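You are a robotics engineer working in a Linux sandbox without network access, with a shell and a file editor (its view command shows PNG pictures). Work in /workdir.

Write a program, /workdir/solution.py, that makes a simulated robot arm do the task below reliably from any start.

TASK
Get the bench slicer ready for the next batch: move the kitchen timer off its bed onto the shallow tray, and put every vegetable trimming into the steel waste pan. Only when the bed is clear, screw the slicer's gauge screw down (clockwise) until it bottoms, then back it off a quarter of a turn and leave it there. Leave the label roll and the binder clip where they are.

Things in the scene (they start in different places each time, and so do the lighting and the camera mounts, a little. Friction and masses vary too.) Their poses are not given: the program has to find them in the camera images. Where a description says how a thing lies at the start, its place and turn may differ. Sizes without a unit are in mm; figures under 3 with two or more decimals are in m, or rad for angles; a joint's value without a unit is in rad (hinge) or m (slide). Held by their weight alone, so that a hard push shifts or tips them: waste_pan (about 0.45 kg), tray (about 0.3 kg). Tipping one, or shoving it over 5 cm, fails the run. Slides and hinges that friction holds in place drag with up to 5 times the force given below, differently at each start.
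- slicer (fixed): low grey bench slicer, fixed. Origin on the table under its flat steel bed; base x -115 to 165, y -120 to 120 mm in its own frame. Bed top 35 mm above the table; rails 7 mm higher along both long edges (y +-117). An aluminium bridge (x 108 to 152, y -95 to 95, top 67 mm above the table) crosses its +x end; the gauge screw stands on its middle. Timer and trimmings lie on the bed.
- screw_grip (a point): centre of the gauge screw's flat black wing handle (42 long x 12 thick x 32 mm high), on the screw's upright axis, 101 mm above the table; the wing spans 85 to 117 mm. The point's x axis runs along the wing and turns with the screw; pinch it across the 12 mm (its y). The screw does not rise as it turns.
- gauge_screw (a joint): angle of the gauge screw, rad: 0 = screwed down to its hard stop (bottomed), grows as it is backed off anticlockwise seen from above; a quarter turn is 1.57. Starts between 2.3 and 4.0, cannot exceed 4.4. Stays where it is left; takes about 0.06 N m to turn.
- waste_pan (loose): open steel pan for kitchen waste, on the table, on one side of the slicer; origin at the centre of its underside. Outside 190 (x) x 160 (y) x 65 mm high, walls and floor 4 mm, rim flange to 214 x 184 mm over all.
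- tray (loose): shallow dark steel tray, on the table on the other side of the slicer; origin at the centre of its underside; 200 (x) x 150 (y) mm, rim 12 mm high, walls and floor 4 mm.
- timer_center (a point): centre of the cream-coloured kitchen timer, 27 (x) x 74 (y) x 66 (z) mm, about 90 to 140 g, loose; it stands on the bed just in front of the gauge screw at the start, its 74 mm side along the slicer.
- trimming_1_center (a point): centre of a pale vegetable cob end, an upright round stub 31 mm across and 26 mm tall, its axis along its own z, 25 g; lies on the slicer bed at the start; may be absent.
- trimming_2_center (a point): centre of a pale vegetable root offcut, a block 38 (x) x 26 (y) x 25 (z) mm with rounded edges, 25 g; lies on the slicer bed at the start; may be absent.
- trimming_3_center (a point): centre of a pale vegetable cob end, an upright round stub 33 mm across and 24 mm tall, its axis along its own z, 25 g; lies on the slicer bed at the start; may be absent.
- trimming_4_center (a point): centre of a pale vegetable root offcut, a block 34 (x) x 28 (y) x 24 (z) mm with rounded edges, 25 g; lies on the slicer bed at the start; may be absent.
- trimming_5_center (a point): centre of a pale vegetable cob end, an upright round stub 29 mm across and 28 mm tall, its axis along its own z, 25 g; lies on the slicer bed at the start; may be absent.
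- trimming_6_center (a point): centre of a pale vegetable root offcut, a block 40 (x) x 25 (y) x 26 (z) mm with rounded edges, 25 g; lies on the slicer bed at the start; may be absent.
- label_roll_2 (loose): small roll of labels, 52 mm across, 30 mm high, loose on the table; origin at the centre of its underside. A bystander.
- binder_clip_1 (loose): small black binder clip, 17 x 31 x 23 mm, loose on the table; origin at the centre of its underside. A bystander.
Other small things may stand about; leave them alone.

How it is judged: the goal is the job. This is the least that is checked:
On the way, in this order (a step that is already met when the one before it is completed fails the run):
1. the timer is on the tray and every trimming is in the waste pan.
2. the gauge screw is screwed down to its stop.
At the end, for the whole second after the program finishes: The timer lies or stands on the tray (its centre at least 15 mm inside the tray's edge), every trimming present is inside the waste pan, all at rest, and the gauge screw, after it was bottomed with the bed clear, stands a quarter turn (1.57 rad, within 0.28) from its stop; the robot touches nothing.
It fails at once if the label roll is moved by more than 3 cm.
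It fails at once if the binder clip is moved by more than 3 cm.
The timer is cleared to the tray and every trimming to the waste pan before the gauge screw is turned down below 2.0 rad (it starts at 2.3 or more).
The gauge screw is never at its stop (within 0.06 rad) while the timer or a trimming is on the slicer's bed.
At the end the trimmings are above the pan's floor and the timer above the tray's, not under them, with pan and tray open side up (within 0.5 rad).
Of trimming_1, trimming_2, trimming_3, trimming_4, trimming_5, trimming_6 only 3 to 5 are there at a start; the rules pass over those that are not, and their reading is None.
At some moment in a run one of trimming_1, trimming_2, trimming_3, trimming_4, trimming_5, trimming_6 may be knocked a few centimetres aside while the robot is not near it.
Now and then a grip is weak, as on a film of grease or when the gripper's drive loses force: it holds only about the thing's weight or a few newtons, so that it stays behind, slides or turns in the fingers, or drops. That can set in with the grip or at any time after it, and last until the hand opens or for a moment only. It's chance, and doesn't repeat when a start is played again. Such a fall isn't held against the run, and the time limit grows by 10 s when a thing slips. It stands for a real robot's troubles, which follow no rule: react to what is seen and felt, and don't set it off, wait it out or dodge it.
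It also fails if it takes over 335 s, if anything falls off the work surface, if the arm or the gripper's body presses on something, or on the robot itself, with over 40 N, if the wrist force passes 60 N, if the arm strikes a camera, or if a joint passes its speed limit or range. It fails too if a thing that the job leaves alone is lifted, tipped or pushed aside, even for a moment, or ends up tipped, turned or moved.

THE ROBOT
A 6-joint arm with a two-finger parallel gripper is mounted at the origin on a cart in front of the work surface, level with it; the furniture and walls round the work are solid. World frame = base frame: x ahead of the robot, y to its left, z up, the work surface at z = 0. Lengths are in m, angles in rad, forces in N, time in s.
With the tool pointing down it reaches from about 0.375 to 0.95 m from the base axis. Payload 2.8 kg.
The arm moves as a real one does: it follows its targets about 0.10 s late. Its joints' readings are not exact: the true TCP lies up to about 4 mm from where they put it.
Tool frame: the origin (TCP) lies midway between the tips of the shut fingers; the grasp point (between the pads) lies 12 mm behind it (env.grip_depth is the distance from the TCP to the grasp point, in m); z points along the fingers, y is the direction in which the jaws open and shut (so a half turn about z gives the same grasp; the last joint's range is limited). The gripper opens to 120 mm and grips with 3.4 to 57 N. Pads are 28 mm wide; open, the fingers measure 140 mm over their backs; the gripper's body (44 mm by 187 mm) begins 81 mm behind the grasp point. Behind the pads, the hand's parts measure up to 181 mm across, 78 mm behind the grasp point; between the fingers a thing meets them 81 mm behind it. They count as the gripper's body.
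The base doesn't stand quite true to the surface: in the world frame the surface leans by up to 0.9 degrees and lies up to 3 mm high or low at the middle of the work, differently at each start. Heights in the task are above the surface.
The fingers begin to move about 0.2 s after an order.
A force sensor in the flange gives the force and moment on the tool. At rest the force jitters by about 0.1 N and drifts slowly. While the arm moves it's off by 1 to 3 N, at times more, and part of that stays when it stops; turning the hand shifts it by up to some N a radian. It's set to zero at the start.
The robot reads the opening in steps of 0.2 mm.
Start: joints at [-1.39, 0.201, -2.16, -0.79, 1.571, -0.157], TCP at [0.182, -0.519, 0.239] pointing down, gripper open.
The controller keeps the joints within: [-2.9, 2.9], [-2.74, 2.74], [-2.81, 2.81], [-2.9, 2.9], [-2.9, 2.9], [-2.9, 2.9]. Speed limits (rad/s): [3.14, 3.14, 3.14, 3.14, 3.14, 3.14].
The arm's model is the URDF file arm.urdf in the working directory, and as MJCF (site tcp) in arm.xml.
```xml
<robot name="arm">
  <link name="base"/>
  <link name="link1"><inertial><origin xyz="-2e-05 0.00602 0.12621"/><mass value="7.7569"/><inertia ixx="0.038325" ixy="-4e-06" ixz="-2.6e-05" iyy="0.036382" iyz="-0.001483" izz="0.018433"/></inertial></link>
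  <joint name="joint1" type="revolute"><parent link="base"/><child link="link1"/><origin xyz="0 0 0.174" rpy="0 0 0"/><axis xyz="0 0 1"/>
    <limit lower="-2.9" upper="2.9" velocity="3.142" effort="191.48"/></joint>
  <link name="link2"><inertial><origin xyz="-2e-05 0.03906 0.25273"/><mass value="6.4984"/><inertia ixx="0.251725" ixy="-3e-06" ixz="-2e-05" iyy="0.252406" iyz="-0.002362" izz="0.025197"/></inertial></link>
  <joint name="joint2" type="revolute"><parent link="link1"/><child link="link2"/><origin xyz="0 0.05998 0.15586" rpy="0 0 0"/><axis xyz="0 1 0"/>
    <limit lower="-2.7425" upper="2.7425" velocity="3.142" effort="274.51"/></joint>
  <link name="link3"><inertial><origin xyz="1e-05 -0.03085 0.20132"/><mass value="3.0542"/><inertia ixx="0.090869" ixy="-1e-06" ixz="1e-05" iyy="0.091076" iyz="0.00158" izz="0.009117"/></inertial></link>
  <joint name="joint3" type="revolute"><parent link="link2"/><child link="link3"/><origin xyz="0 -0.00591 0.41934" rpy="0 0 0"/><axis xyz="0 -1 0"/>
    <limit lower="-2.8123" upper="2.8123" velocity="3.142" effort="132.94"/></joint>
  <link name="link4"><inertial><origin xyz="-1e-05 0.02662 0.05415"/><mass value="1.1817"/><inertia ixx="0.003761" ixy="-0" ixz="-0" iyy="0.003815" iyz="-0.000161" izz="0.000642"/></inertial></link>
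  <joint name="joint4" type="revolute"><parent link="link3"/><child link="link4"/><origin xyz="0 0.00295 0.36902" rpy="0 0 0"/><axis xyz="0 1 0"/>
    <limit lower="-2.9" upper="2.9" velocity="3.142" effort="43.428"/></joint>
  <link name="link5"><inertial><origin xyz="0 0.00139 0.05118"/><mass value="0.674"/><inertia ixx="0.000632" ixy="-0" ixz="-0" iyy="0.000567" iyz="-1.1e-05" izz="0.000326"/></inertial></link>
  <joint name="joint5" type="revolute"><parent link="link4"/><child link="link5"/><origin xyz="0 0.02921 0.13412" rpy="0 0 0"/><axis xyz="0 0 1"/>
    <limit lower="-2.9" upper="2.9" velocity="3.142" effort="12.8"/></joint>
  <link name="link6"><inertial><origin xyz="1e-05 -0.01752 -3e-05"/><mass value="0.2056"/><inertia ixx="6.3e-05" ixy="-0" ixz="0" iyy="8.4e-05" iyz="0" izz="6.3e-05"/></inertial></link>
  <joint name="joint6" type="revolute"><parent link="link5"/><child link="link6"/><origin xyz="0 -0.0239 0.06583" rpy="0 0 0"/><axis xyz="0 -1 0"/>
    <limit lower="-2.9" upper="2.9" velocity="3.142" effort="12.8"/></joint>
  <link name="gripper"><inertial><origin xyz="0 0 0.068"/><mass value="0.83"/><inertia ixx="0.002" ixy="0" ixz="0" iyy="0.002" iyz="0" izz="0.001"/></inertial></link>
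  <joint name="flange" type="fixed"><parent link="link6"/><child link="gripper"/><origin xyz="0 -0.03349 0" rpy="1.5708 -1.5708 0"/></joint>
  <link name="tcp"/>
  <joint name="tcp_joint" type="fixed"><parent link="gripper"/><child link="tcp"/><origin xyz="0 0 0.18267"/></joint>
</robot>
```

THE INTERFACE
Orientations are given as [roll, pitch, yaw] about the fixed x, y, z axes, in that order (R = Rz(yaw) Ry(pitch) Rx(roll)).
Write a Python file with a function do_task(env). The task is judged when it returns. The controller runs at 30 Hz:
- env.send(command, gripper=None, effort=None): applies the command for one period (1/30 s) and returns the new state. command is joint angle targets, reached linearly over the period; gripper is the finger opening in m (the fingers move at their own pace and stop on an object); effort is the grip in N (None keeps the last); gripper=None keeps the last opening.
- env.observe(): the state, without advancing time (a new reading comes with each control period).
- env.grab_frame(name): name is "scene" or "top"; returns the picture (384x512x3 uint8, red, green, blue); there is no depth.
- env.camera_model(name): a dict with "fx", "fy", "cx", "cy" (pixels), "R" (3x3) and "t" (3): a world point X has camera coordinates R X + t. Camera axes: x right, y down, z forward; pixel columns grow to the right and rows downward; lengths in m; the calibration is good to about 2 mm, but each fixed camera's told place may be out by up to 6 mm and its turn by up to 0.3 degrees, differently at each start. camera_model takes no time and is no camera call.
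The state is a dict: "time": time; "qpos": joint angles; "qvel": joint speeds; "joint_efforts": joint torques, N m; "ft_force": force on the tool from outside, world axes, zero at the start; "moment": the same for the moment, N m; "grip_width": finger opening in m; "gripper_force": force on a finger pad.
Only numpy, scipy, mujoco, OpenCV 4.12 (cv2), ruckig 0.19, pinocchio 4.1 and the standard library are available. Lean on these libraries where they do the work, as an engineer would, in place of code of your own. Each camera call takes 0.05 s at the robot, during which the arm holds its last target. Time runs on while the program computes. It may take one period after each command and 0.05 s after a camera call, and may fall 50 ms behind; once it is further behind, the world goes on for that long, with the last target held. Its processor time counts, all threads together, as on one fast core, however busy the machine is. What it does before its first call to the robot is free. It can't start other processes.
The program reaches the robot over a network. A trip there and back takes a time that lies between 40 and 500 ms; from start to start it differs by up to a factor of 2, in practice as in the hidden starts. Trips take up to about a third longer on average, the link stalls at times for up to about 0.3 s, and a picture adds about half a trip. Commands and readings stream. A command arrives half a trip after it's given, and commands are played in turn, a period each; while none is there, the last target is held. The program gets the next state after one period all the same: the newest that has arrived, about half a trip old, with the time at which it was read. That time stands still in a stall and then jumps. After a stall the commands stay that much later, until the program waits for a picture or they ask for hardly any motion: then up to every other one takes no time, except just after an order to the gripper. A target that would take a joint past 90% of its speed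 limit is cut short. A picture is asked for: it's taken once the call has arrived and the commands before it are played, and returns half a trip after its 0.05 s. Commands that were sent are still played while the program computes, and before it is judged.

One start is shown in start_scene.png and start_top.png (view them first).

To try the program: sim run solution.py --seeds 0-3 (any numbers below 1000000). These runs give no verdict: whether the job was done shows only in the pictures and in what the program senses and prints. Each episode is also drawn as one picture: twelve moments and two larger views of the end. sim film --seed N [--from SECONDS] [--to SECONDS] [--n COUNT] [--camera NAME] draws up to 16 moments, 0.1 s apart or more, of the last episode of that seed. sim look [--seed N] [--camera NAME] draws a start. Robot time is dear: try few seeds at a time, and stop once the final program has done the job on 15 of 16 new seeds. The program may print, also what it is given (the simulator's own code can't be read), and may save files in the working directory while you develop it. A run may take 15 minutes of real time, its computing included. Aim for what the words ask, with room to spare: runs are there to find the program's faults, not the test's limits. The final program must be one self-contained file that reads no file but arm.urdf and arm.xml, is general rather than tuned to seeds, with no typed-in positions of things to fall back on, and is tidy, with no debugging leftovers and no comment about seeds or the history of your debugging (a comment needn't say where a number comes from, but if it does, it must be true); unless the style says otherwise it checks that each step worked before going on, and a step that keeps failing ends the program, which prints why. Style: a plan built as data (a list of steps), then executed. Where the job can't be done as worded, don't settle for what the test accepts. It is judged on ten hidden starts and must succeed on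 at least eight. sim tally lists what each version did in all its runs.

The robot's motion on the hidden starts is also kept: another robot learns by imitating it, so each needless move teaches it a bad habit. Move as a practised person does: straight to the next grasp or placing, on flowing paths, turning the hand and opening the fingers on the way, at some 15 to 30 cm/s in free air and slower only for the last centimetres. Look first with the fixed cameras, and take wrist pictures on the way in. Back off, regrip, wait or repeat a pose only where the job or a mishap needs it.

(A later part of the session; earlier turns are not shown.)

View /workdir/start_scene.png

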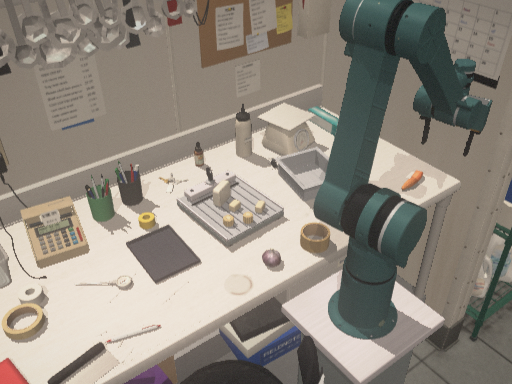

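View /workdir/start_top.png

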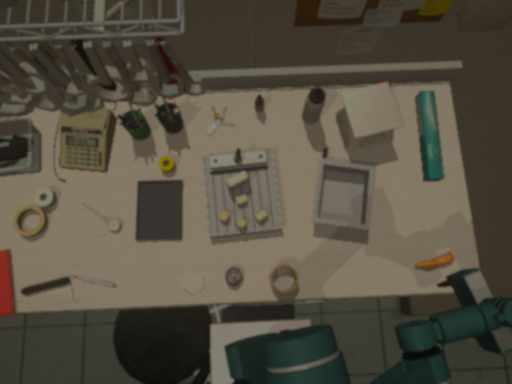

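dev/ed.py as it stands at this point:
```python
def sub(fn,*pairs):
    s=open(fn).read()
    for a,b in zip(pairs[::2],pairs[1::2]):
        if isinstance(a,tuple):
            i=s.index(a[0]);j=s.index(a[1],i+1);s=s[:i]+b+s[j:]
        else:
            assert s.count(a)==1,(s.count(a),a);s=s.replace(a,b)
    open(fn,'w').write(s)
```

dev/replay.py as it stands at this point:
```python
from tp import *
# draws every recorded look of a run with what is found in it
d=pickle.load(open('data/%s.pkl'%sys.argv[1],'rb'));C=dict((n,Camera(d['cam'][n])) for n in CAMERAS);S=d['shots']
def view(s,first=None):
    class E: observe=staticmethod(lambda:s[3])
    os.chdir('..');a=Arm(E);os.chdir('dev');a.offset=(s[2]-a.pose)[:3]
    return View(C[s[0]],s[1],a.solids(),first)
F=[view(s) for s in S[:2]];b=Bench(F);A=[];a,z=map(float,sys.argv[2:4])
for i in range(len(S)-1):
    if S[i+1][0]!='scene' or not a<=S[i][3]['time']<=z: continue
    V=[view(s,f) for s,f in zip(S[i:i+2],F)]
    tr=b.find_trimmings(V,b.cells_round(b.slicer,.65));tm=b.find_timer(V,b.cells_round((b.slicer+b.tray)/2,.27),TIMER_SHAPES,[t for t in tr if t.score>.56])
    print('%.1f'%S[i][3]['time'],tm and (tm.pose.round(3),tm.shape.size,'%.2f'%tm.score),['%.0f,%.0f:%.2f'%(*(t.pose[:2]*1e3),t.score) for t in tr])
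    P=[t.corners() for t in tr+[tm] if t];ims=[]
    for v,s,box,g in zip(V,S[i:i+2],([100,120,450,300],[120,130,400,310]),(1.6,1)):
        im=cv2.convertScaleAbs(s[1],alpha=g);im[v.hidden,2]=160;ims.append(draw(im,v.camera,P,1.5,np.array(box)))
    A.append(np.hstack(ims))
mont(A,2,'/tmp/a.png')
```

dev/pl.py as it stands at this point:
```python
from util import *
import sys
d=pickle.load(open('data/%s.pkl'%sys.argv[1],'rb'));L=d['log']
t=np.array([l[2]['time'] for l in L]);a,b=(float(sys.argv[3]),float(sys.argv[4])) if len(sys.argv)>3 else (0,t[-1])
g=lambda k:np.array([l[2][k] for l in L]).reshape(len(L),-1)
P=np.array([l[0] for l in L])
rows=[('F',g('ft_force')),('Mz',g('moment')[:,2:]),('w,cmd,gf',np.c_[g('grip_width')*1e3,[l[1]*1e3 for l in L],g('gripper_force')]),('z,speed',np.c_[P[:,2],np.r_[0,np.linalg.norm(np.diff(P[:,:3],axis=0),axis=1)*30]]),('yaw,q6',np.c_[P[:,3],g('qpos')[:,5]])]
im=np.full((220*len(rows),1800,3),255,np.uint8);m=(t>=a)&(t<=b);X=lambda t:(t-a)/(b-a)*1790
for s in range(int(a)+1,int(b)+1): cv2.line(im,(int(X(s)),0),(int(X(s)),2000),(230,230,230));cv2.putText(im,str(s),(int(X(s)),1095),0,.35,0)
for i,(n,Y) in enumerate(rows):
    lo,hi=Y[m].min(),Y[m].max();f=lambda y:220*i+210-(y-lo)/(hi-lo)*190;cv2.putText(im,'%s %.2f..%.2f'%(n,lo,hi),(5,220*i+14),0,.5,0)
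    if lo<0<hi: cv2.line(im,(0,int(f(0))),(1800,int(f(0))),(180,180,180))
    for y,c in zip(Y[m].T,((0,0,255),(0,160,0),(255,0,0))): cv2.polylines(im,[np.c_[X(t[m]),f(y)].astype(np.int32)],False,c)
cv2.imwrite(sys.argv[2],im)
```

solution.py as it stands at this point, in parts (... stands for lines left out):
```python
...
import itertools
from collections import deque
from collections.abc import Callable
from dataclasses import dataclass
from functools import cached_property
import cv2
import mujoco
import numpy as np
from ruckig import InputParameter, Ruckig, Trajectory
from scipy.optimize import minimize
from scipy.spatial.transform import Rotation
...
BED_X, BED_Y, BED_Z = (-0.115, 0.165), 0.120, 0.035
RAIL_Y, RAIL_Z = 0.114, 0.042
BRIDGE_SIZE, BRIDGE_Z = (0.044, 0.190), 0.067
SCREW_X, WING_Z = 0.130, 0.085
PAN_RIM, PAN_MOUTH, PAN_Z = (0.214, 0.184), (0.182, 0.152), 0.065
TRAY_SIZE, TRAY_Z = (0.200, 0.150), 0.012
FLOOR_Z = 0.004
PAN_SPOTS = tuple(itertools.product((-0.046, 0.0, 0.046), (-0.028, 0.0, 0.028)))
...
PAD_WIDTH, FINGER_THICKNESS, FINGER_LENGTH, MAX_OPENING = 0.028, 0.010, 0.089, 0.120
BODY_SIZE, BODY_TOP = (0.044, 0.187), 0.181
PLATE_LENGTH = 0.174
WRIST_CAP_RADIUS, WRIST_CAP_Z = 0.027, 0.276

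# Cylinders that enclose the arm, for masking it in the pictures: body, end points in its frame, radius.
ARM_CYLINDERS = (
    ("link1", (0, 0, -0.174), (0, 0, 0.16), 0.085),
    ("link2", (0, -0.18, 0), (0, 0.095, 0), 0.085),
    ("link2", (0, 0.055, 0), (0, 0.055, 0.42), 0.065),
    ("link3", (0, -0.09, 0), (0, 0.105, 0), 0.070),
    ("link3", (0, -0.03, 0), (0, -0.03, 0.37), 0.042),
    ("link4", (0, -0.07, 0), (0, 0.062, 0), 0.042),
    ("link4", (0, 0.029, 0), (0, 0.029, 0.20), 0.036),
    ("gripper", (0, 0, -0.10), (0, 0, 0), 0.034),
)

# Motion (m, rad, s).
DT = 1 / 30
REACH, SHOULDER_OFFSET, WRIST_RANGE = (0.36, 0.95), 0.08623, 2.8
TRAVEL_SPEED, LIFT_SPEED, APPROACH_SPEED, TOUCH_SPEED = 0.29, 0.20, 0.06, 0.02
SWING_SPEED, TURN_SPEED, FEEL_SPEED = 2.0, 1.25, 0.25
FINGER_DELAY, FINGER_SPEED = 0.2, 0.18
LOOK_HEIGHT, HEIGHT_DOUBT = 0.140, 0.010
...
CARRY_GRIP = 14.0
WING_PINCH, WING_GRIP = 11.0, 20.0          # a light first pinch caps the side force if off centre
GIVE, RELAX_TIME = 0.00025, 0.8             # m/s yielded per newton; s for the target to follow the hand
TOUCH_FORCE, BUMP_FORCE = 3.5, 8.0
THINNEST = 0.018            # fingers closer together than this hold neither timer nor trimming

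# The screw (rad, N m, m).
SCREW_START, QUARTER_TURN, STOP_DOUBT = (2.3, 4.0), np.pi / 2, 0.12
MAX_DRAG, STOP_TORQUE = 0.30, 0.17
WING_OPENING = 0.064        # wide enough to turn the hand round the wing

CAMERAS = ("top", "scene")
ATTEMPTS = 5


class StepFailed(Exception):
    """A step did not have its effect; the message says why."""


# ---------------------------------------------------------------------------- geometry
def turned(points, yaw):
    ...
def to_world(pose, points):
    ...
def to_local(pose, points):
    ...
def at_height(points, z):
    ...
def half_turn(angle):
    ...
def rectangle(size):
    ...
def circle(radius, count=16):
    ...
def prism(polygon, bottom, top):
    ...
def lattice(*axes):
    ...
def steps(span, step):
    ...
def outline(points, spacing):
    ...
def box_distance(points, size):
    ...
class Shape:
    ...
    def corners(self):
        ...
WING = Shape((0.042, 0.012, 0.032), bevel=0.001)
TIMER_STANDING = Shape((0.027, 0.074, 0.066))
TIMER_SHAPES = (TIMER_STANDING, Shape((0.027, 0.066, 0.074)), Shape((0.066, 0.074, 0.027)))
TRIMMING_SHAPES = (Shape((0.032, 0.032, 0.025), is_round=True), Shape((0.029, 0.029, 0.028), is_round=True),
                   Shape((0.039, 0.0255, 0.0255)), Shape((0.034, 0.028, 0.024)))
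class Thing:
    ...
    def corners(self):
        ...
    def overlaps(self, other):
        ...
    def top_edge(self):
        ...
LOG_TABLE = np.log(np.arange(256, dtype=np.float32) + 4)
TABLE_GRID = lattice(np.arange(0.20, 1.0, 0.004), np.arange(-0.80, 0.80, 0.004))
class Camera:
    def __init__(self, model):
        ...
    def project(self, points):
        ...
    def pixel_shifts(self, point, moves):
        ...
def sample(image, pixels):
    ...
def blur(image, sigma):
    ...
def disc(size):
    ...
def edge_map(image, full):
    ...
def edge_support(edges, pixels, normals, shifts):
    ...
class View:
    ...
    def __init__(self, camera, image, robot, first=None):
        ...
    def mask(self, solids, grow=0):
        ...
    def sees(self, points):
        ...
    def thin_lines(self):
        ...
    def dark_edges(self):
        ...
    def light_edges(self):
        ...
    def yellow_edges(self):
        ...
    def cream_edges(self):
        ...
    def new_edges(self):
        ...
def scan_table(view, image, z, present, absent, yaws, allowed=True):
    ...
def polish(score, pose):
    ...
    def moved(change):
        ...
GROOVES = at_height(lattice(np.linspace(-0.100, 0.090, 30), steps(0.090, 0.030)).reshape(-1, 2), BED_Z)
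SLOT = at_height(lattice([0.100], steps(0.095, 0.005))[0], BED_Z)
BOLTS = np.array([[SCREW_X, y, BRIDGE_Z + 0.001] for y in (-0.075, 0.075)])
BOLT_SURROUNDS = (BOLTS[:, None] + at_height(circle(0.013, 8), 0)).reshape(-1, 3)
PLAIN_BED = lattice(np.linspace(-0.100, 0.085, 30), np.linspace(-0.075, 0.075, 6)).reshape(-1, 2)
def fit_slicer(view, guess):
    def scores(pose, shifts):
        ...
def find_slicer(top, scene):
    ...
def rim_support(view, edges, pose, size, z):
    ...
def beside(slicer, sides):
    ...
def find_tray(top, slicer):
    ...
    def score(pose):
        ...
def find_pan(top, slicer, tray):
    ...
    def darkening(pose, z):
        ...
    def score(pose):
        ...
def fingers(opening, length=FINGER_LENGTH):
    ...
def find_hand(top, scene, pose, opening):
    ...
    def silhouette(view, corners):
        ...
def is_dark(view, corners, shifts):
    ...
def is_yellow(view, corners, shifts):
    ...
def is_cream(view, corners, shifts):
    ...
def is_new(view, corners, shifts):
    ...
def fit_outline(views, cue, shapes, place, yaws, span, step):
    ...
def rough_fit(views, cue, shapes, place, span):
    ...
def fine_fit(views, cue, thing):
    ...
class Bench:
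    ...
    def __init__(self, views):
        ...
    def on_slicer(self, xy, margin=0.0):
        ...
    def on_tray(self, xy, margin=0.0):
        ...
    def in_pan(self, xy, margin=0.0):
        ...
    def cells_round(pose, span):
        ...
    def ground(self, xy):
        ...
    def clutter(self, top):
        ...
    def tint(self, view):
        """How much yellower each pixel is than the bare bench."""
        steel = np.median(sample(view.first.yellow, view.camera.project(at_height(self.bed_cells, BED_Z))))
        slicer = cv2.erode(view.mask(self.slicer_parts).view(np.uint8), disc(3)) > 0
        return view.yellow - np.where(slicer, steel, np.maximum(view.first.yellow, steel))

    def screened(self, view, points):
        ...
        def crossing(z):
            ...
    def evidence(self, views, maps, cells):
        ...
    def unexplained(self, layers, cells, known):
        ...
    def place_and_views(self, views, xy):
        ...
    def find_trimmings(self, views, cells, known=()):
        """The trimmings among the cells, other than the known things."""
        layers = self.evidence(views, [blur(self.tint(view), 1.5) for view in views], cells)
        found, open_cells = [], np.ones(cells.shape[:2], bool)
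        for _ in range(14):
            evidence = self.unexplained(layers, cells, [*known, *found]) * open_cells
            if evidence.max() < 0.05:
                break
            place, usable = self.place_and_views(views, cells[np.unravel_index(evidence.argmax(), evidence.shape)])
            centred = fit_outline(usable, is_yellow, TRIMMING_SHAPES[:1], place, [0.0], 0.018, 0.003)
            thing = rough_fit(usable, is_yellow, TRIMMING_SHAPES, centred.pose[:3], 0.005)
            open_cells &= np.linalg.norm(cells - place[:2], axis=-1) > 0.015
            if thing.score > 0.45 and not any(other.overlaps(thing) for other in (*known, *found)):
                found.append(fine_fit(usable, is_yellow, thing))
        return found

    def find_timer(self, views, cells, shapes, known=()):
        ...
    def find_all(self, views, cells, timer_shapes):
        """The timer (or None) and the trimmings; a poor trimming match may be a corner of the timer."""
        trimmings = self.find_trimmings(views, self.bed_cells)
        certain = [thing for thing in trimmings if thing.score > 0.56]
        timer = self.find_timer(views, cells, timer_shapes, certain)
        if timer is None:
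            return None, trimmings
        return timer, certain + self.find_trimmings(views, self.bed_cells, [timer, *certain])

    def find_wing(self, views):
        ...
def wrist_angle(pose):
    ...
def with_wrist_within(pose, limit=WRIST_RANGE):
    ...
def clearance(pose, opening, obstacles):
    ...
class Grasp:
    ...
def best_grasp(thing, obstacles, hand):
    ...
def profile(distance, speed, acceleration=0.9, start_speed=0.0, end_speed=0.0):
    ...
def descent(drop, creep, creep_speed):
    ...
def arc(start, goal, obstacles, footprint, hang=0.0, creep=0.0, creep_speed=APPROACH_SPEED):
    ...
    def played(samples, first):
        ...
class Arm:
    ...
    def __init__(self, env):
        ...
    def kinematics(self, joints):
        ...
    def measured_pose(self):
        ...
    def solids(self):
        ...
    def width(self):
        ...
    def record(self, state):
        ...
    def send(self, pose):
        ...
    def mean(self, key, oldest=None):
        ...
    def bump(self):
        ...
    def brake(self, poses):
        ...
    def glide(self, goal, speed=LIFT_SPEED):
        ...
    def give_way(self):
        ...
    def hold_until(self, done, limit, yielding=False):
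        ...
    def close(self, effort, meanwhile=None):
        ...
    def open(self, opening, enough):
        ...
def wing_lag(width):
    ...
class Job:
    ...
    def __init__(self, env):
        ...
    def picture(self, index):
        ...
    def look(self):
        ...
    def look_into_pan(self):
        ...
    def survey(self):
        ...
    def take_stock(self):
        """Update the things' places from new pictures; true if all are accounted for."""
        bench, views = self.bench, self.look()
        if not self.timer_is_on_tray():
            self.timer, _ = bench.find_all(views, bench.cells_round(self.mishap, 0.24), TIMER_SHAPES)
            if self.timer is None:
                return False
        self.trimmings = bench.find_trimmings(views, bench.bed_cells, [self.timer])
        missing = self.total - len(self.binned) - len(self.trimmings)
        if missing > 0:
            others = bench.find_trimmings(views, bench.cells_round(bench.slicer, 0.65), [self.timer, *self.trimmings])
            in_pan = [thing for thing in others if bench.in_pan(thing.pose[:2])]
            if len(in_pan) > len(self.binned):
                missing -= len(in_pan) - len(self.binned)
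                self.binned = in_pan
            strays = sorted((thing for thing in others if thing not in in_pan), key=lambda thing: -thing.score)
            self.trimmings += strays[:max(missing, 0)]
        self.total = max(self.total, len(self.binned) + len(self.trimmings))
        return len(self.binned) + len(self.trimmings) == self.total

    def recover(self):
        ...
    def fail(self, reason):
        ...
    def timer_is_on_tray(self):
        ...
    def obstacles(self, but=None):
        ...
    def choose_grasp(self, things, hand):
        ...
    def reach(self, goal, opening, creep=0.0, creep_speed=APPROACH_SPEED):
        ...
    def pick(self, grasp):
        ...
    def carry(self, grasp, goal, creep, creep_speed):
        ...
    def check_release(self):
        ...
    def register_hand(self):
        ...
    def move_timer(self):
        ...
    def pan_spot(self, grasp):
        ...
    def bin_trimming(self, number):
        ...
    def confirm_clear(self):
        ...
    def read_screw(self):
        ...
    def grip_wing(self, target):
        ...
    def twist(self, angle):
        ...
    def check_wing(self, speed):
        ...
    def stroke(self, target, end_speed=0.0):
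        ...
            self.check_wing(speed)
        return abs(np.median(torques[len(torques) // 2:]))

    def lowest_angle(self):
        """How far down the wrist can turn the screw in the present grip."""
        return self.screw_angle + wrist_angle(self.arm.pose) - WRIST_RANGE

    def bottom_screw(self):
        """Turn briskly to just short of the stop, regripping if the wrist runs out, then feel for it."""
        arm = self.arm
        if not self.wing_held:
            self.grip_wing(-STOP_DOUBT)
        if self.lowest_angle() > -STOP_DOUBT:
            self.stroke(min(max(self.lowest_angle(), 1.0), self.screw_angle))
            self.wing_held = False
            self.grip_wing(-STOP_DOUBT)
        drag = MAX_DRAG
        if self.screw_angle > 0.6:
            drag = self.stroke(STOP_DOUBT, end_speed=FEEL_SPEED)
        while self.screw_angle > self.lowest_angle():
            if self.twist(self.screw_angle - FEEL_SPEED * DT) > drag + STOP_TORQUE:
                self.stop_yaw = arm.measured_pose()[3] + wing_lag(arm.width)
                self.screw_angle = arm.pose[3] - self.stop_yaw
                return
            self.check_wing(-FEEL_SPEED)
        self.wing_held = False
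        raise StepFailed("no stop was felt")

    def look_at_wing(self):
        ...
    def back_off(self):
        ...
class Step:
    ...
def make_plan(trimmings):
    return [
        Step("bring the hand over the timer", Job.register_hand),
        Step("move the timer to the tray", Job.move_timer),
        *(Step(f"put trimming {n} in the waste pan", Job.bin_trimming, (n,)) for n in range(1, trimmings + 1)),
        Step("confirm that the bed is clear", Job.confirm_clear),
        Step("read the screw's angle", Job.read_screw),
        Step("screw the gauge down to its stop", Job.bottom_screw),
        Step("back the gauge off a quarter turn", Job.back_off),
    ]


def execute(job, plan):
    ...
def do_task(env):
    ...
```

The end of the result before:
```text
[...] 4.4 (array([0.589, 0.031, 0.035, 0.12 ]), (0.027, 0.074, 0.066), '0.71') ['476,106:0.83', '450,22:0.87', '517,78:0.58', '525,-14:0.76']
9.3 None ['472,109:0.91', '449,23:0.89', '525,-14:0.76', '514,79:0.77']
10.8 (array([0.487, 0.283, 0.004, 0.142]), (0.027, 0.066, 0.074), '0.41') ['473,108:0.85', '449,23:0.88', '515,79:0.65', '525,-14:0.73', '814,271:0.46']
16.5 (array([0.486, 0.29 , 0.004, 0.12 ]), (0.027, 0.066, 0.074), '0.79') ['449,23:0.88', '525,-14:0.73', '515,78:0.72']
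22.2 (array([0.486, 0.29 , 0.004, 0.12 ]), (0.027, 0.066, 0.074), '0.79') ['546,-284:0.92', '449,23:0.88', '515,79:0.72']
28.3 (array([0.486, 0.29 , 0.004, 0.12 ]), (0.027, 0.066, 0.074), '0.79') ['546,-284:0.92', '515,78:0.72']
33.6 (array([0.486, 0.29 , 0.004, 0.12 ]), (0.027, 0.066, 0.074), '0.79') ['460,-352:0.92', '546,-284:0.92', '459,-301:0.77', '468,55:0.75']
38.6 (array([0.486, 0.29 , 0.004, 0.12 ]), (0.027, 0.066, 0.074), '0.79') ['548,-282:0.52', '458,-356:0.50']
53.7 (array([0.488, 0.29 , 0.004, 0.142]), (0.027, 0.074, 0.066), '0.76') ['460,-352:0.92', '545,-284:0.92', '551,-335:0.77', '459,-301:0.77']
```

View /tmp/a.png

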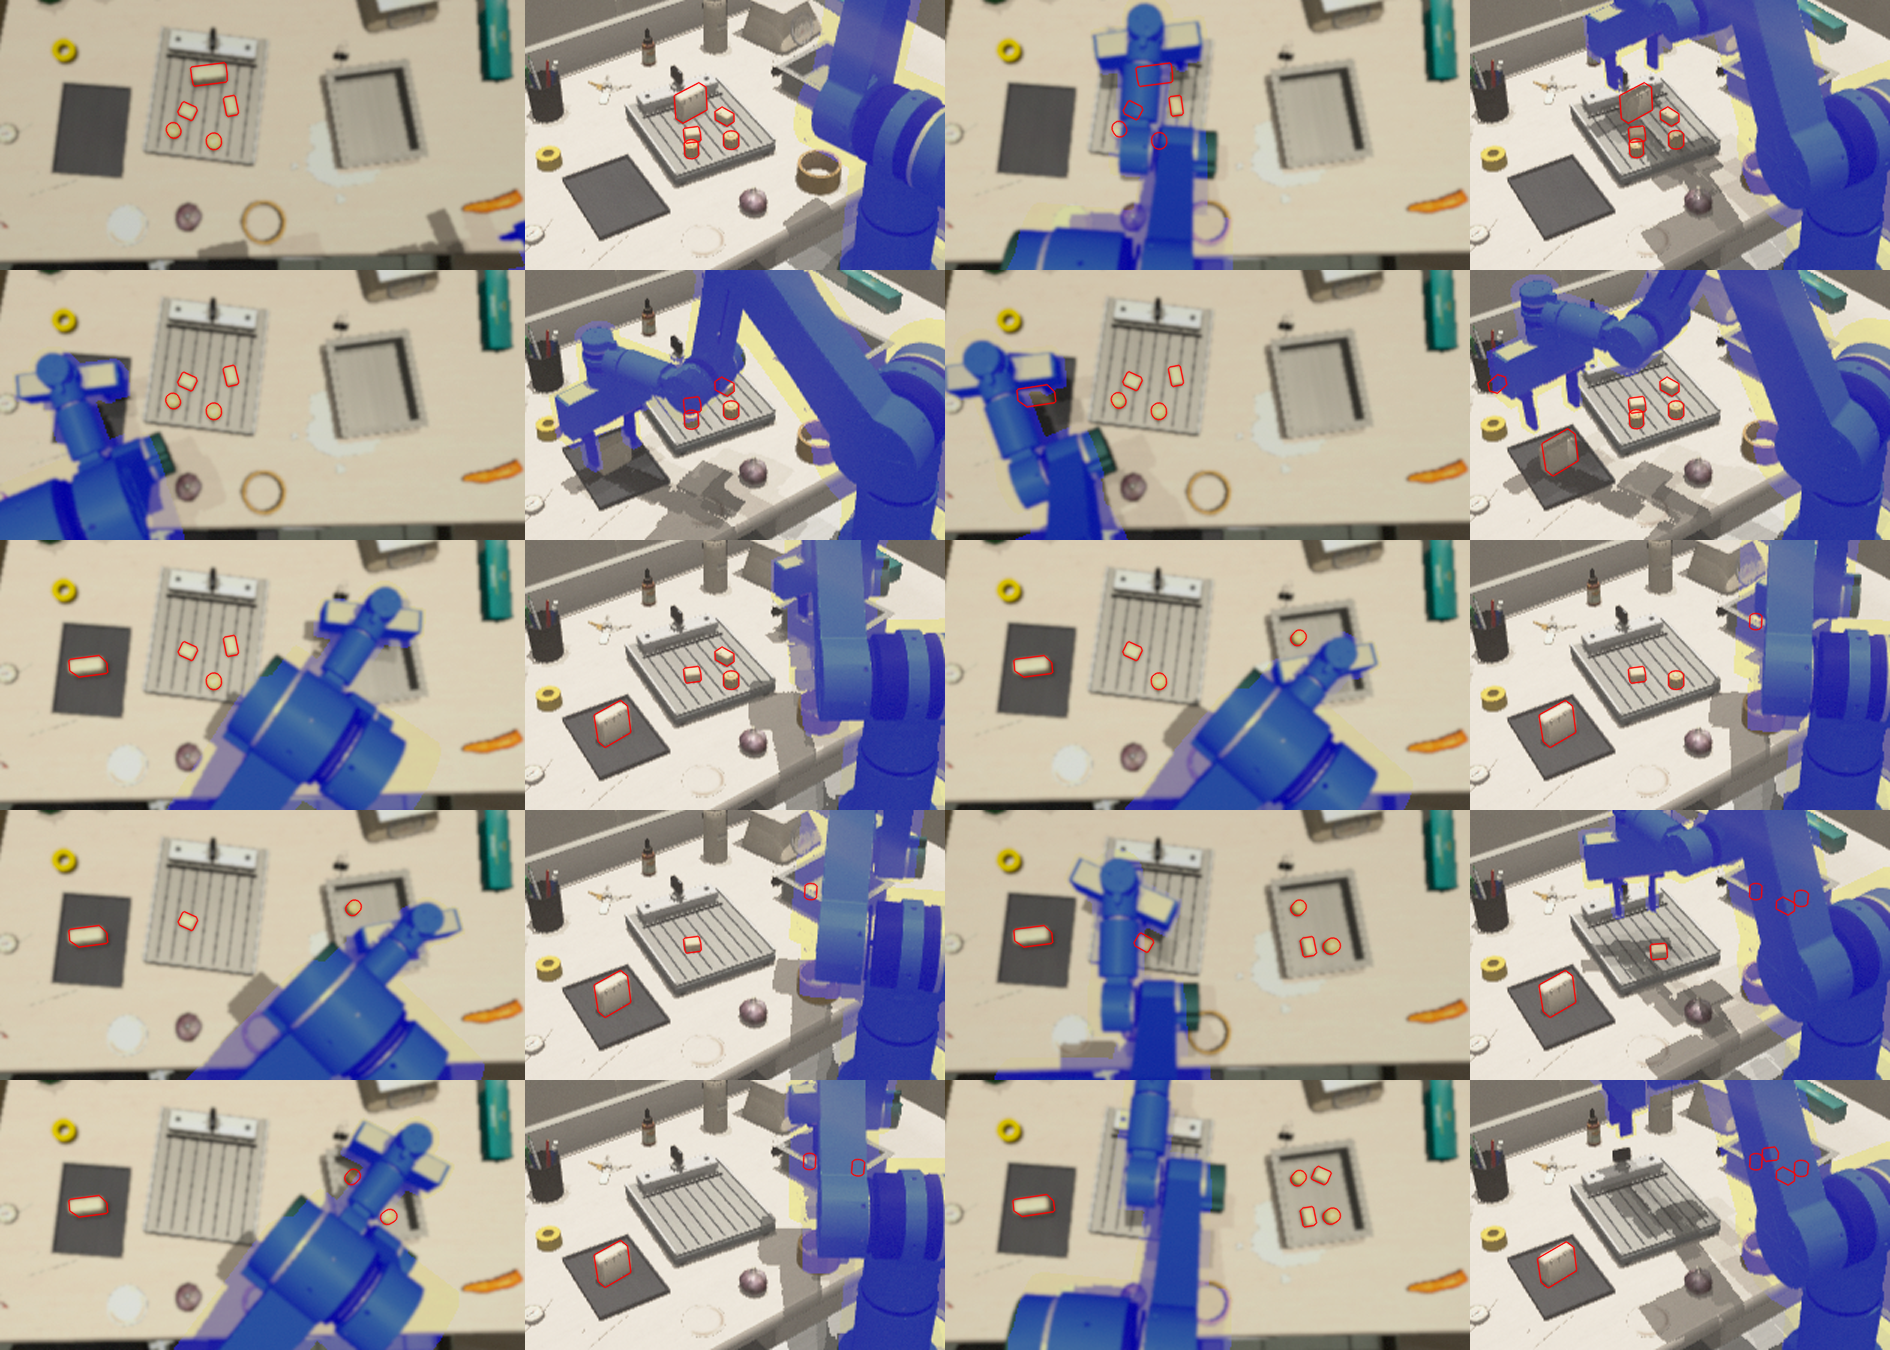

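```bash
cd /workdir/dev; python3 - <<'E'
from ed import sub
sub('../solution.py',"(0, 0.095, 0), 0.085","(0, 0.095, 0), 0.078","0.42), 0.065","0.42), 0.060","(0, -0.09, 0), (0, 0.105, 0)","(0, -0.10, 0), (0, 0.118, 0)","(0, -0.07, 0), (0, 0.062, 0)","(0, -0.095, 0), (0, 0.062, 0)",
'''        return view.yellow - np.where(slicer, steel, np.maximum(view.first.yellow, steel))''',
'''        bare = np.maximum(view.first.yellow, steel)
        yellow_clutter = cv2.dilate((bare > steel + 0.3).view(np.uint8), disc(5)) > 0
        return np.where(slicer, view.yellow - steel, (view.yellow - bare) * ~yellow_clutter)''',
"            strays = sorted((thing for thing in others if thing not in in_pan), key=lambda thing: -thing.score)\n            self.trimmings += strays[:max(missing, 0)]",
"            strays = [thing for thing in others if thing not in in_pan and thing.score > SURE_MATCH]\n            self.trimmings += sorted(strays, key=lambda thing: -thing.score)[:max(missing, 0)]",
"thing.score > 0.56]","thing.score > SURE_MATCH]","thing.score > 0.45","thing.score > LIKELY_MATCH",'CAMERAS = ("top", "scene")\n','CAMERAS = ("top", "scene")\nLIKELY_MATCH, SURE_MATCH = 0.46, 0.55       # scores of a trimming\'s outline, out of 1\n')
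E
cat > hook.txt <<'E'
HS={'n':0,'t':0,'armed':True,'weak':0,'g':0,'last':1}
def hook(job,g,e):
    a=job.arm
    if a.state['time']<3: HS.update(n=0,t=0,armed=True,g=0,last=1)
    if PH[-1]=='pick': HS['armed']=True
    if PH[-1]=='carry' and HS['armed'] and HS['n']<len(DROPS):
        kind,y=DROPS[HS['n']]
        if (kind=='T')==(not job.timer_is_on_tray()) and abs(to_local(job.bench.slicer,a.pose[:2])[1])>y and a.pose[2]>.09 and (kind=='T' or len(job.binned)>=kind):
            HS.update(n=HS['n']+1,t=4,armed=False,w=a.width+.008)
    if HS['t']>0: HS['t']-=1; return HS['w'],e
    if PH[-1] in('bottom_screw','back_off'):
        if g==0 and HS['last']>0: HS['g']+=1
        HS['last']=g
        if g==0 and job.wing_held and HS['g'] in WEAK: e=3.4
    return g,e
HOOK.append(hook)
E
cd ..; (cat solution.py dev/wrap.txt dev/hook.txt; echo "DROPS=[('T',.05),(0,.08),(2,.08)];WEAK=(1,2)") > dev/inj.py; sim run dev/inj.py --seeds 6-9 | grep -v drawn
```

```text
seed 6: ran (61.84 s, 1.63 s of it while the program computed)
  peaks (forces smoothed over 0.04 s; joint_speed as a share of its limit): {'wrist_N': 53.1, 'joint_speed': 0.72}
  printed:
    4.5 n 3 offset [4.  1.8 3.3]
    move the timer to the tray: the thing slipped out of the fingers
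    put trimming 1 in the waste pan: the thing slipped out of the fingers
    put trimming 3 in the waste pan: the thing slipped out of the fingers
    6.1 w74/74 r12 p0/0 12.1 w67/66 r12 p0/0 dz9; 18.9 w33/32 r12 p0/0 23.2 w33/32 r12 p0/0 dz-0; 29.0 w29/29 r12 p1/1 dz0; 35.1 w28/28 r12 p2/2 40.5 w28/28 r12 p2/2 dz0;
    43.2 screw 2.71 screw the gauge down to its stop: the wing turned in the fingers
    screw the gauge down to its stop: the wing turned in the fingers
    57.0 stop -0.012 give [-5.4 -0.8]
    Done: timer on the tray, 3 trimmings in the pan, screw at 1.72 rad.
    ID 81d553
seed 7: ran (68.13 s, 1.96 s of it while the program computed)
  peaks (forces smoothed over 0.04 s; joint_speed as a share of its limit): {'wrist_N': 28.75, 'joint_speed': 0.63}
  printed:
    4.7 n 4 offset [-1.5  4.5  1. ]
    move the timer to the tray: the thing slipped out of the fingers
    put trimming 1 in the waste pan: the thing slipped out of the fingers
    put trimming 3 in the waste pan: the thing slipped out of the fingers
    6.3 w74/74 r12 p0/0 11.1 w74/74 r12 p0/0 dz13; 17.4 w29/29 r12 p0/0 22.7 w25/26 r12 p0/0 dz-0; 28.6 w31/32 r12 p1/1 dz0; 34.8 w34/34 r12 p2/2 39.7 w38/32 r12 p2/2 dz0; 45.6 w33/29 r6 p3/3 dz-0;
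    48.6 screw 3.20 screw the gauge down to its stop: the wing turned in the fingers
    screw the gauge down to its stop: the wing turned in the fingers
    63.0 stop -0.011 give [-3.9 -0.2]
    Done: timer on the tray, 4 trimmings in the pan, screw at 1.64 rad.
    ID efb971
seed 8: ran (20.2 s, 3.8 s of it while the program computed)
  peaks (forces smoothed over 0.04 s; joint_speed as a share of its limit): {'wrist_N': 3.1, 'joint_speed': 0.21}
  printed:
    5.0 n 3 offset [ 3.8 -1.5  3.3]
    move the timer to the tray: the thing slipped out of the fingers
    move the timer to the tray: the fingers closed to 0 mm, not 66
    move the timer to the tray: a thing lies out of reach
    move the timer to the tray: a thing lies out of reach
    move the timer to the tray: a thing lies out of reach
    Stopped: could not move the timer to the tray in 5 attempts.
    ID 0a870d
seed 9: ran (68.94 s, 2.25 s of it while the program computed)
  peaks (forces smoothed over 0.04 s; joint_speed as a share of its limit): {'wrist_N': 31.41, 'joint_speed': 0.69}
  printed:
    4.7 n 3 offset [2.  6.  7.5]
    move the timer to the tray: the thing slipped out of the fingers
    put trimming 1 in the waste pan: the thing slipped out of the fingers
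    put trimming 3 in the waste pan: the thing slipped out of the fingers
    6.3 w75/74 r12 p0/0 11.9 w75/66 r12 p0/0 dz11; 18.6 w33/32 r12 p0/0 23.8 w29/29 r12 p0/0 dz-0; 30.4 w33/32 r10 p1/1 dz0; 35.9 w34/34 r12 p2/2 42.3 w34/34 r12 p2/2 dz0;
    45.1 screw 3.34 screw the gauge down to its stop: the wing turned in the fingers
    screw the gauge down to its stop: the fingers did not close flat on the wing
    64.0 stop -0.015 give [-2.5 -0.2]
    Done: timer on the tray, 3 trimmings in the pan, screw at 1.66 rad.
    ID 53dba2
4 run
```

```bash
cd /workdir/dev; python3 replay.py 0a870d 6 99; cp /tmp/a.png /tmp/c.png; python3 replay.py efb971 6 45; python3 pl.py 81d553 /tmp/b.png
```

View /tmp/c.png

View /tmp/a.png

View /tmp/b.png

```text
9.2 (array([ 0.219, -0.473,  0.   ,  0.   ]), (0.027, 0.066, 0.074), '0.42') ['503,88:0.91', '439,92:0.90', '473,19:0.78']
14.8 (array([ 0.526, -0.057,  0.035,  2.698]), (0.027, 0.074, 0.066), '0.68') ['503,88:0.91', '439,92:0.90', '473,19:0.79']
16.2 (array([ 0.526, -0.057,  0.035,  2.698]), (0.027, 0.074, 0.066), '0.68') ['503,88:0.91', '446,133:0.90', '473,19:0.79']
17.6 (array([ 0.526, -0.057,  0.035,  2.698]), (0.027, 0.074, 0.066), '0.67') ['503,88:0.91', '446,133:0.90', '473,19:0.79']
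7.9 (array([0.592, 0.011, 0.035, 0.12 ]), (0.027, 0.074, 0.066), '0.70') ['450,22:0.87', '474,107:0.82', '515,78:0.61', '525,-14:0.73']
14.7 None ['472,109:0.91', '449,23:0.89', '525,-14:0.75', '514,79:0.77']
20.1 (array([0.485, 0.289, 0.004, 0.12 ]), (0.027, 0.066, 0.074), '0.79') ['574,-109:0.91', '449,23:0.88', '515,78:0.72', '525,-14:0.72']
25.2 (array([0.485, 0.289, 0.004, 0.12 ]), (0.027, 0.066, 0.074), '0.79') ['574,-109:0.91', '449,23:0.88', '515,78:0.72']
31.3 (array([0.485, 0.289, 0.004, 0.12 ]), (0.027, 0.066, 0.074), '0.79') ['574,-109:0.91', '547,-292:0.78', '466,55:0.71']
37.3 (array([0.485, 0.289, 0.004, 0.12 ]), (0.027, 0.066, 0.074), '0.78') ['455,-306:0.62', '574,-109:0.91', '477,-150:0.71']
42.2 (array([0.485, 0.289, 0.004, 0.12 ]), (0.027, 0.066, 0.074), '0.79') ['574,-109:0.91']
```

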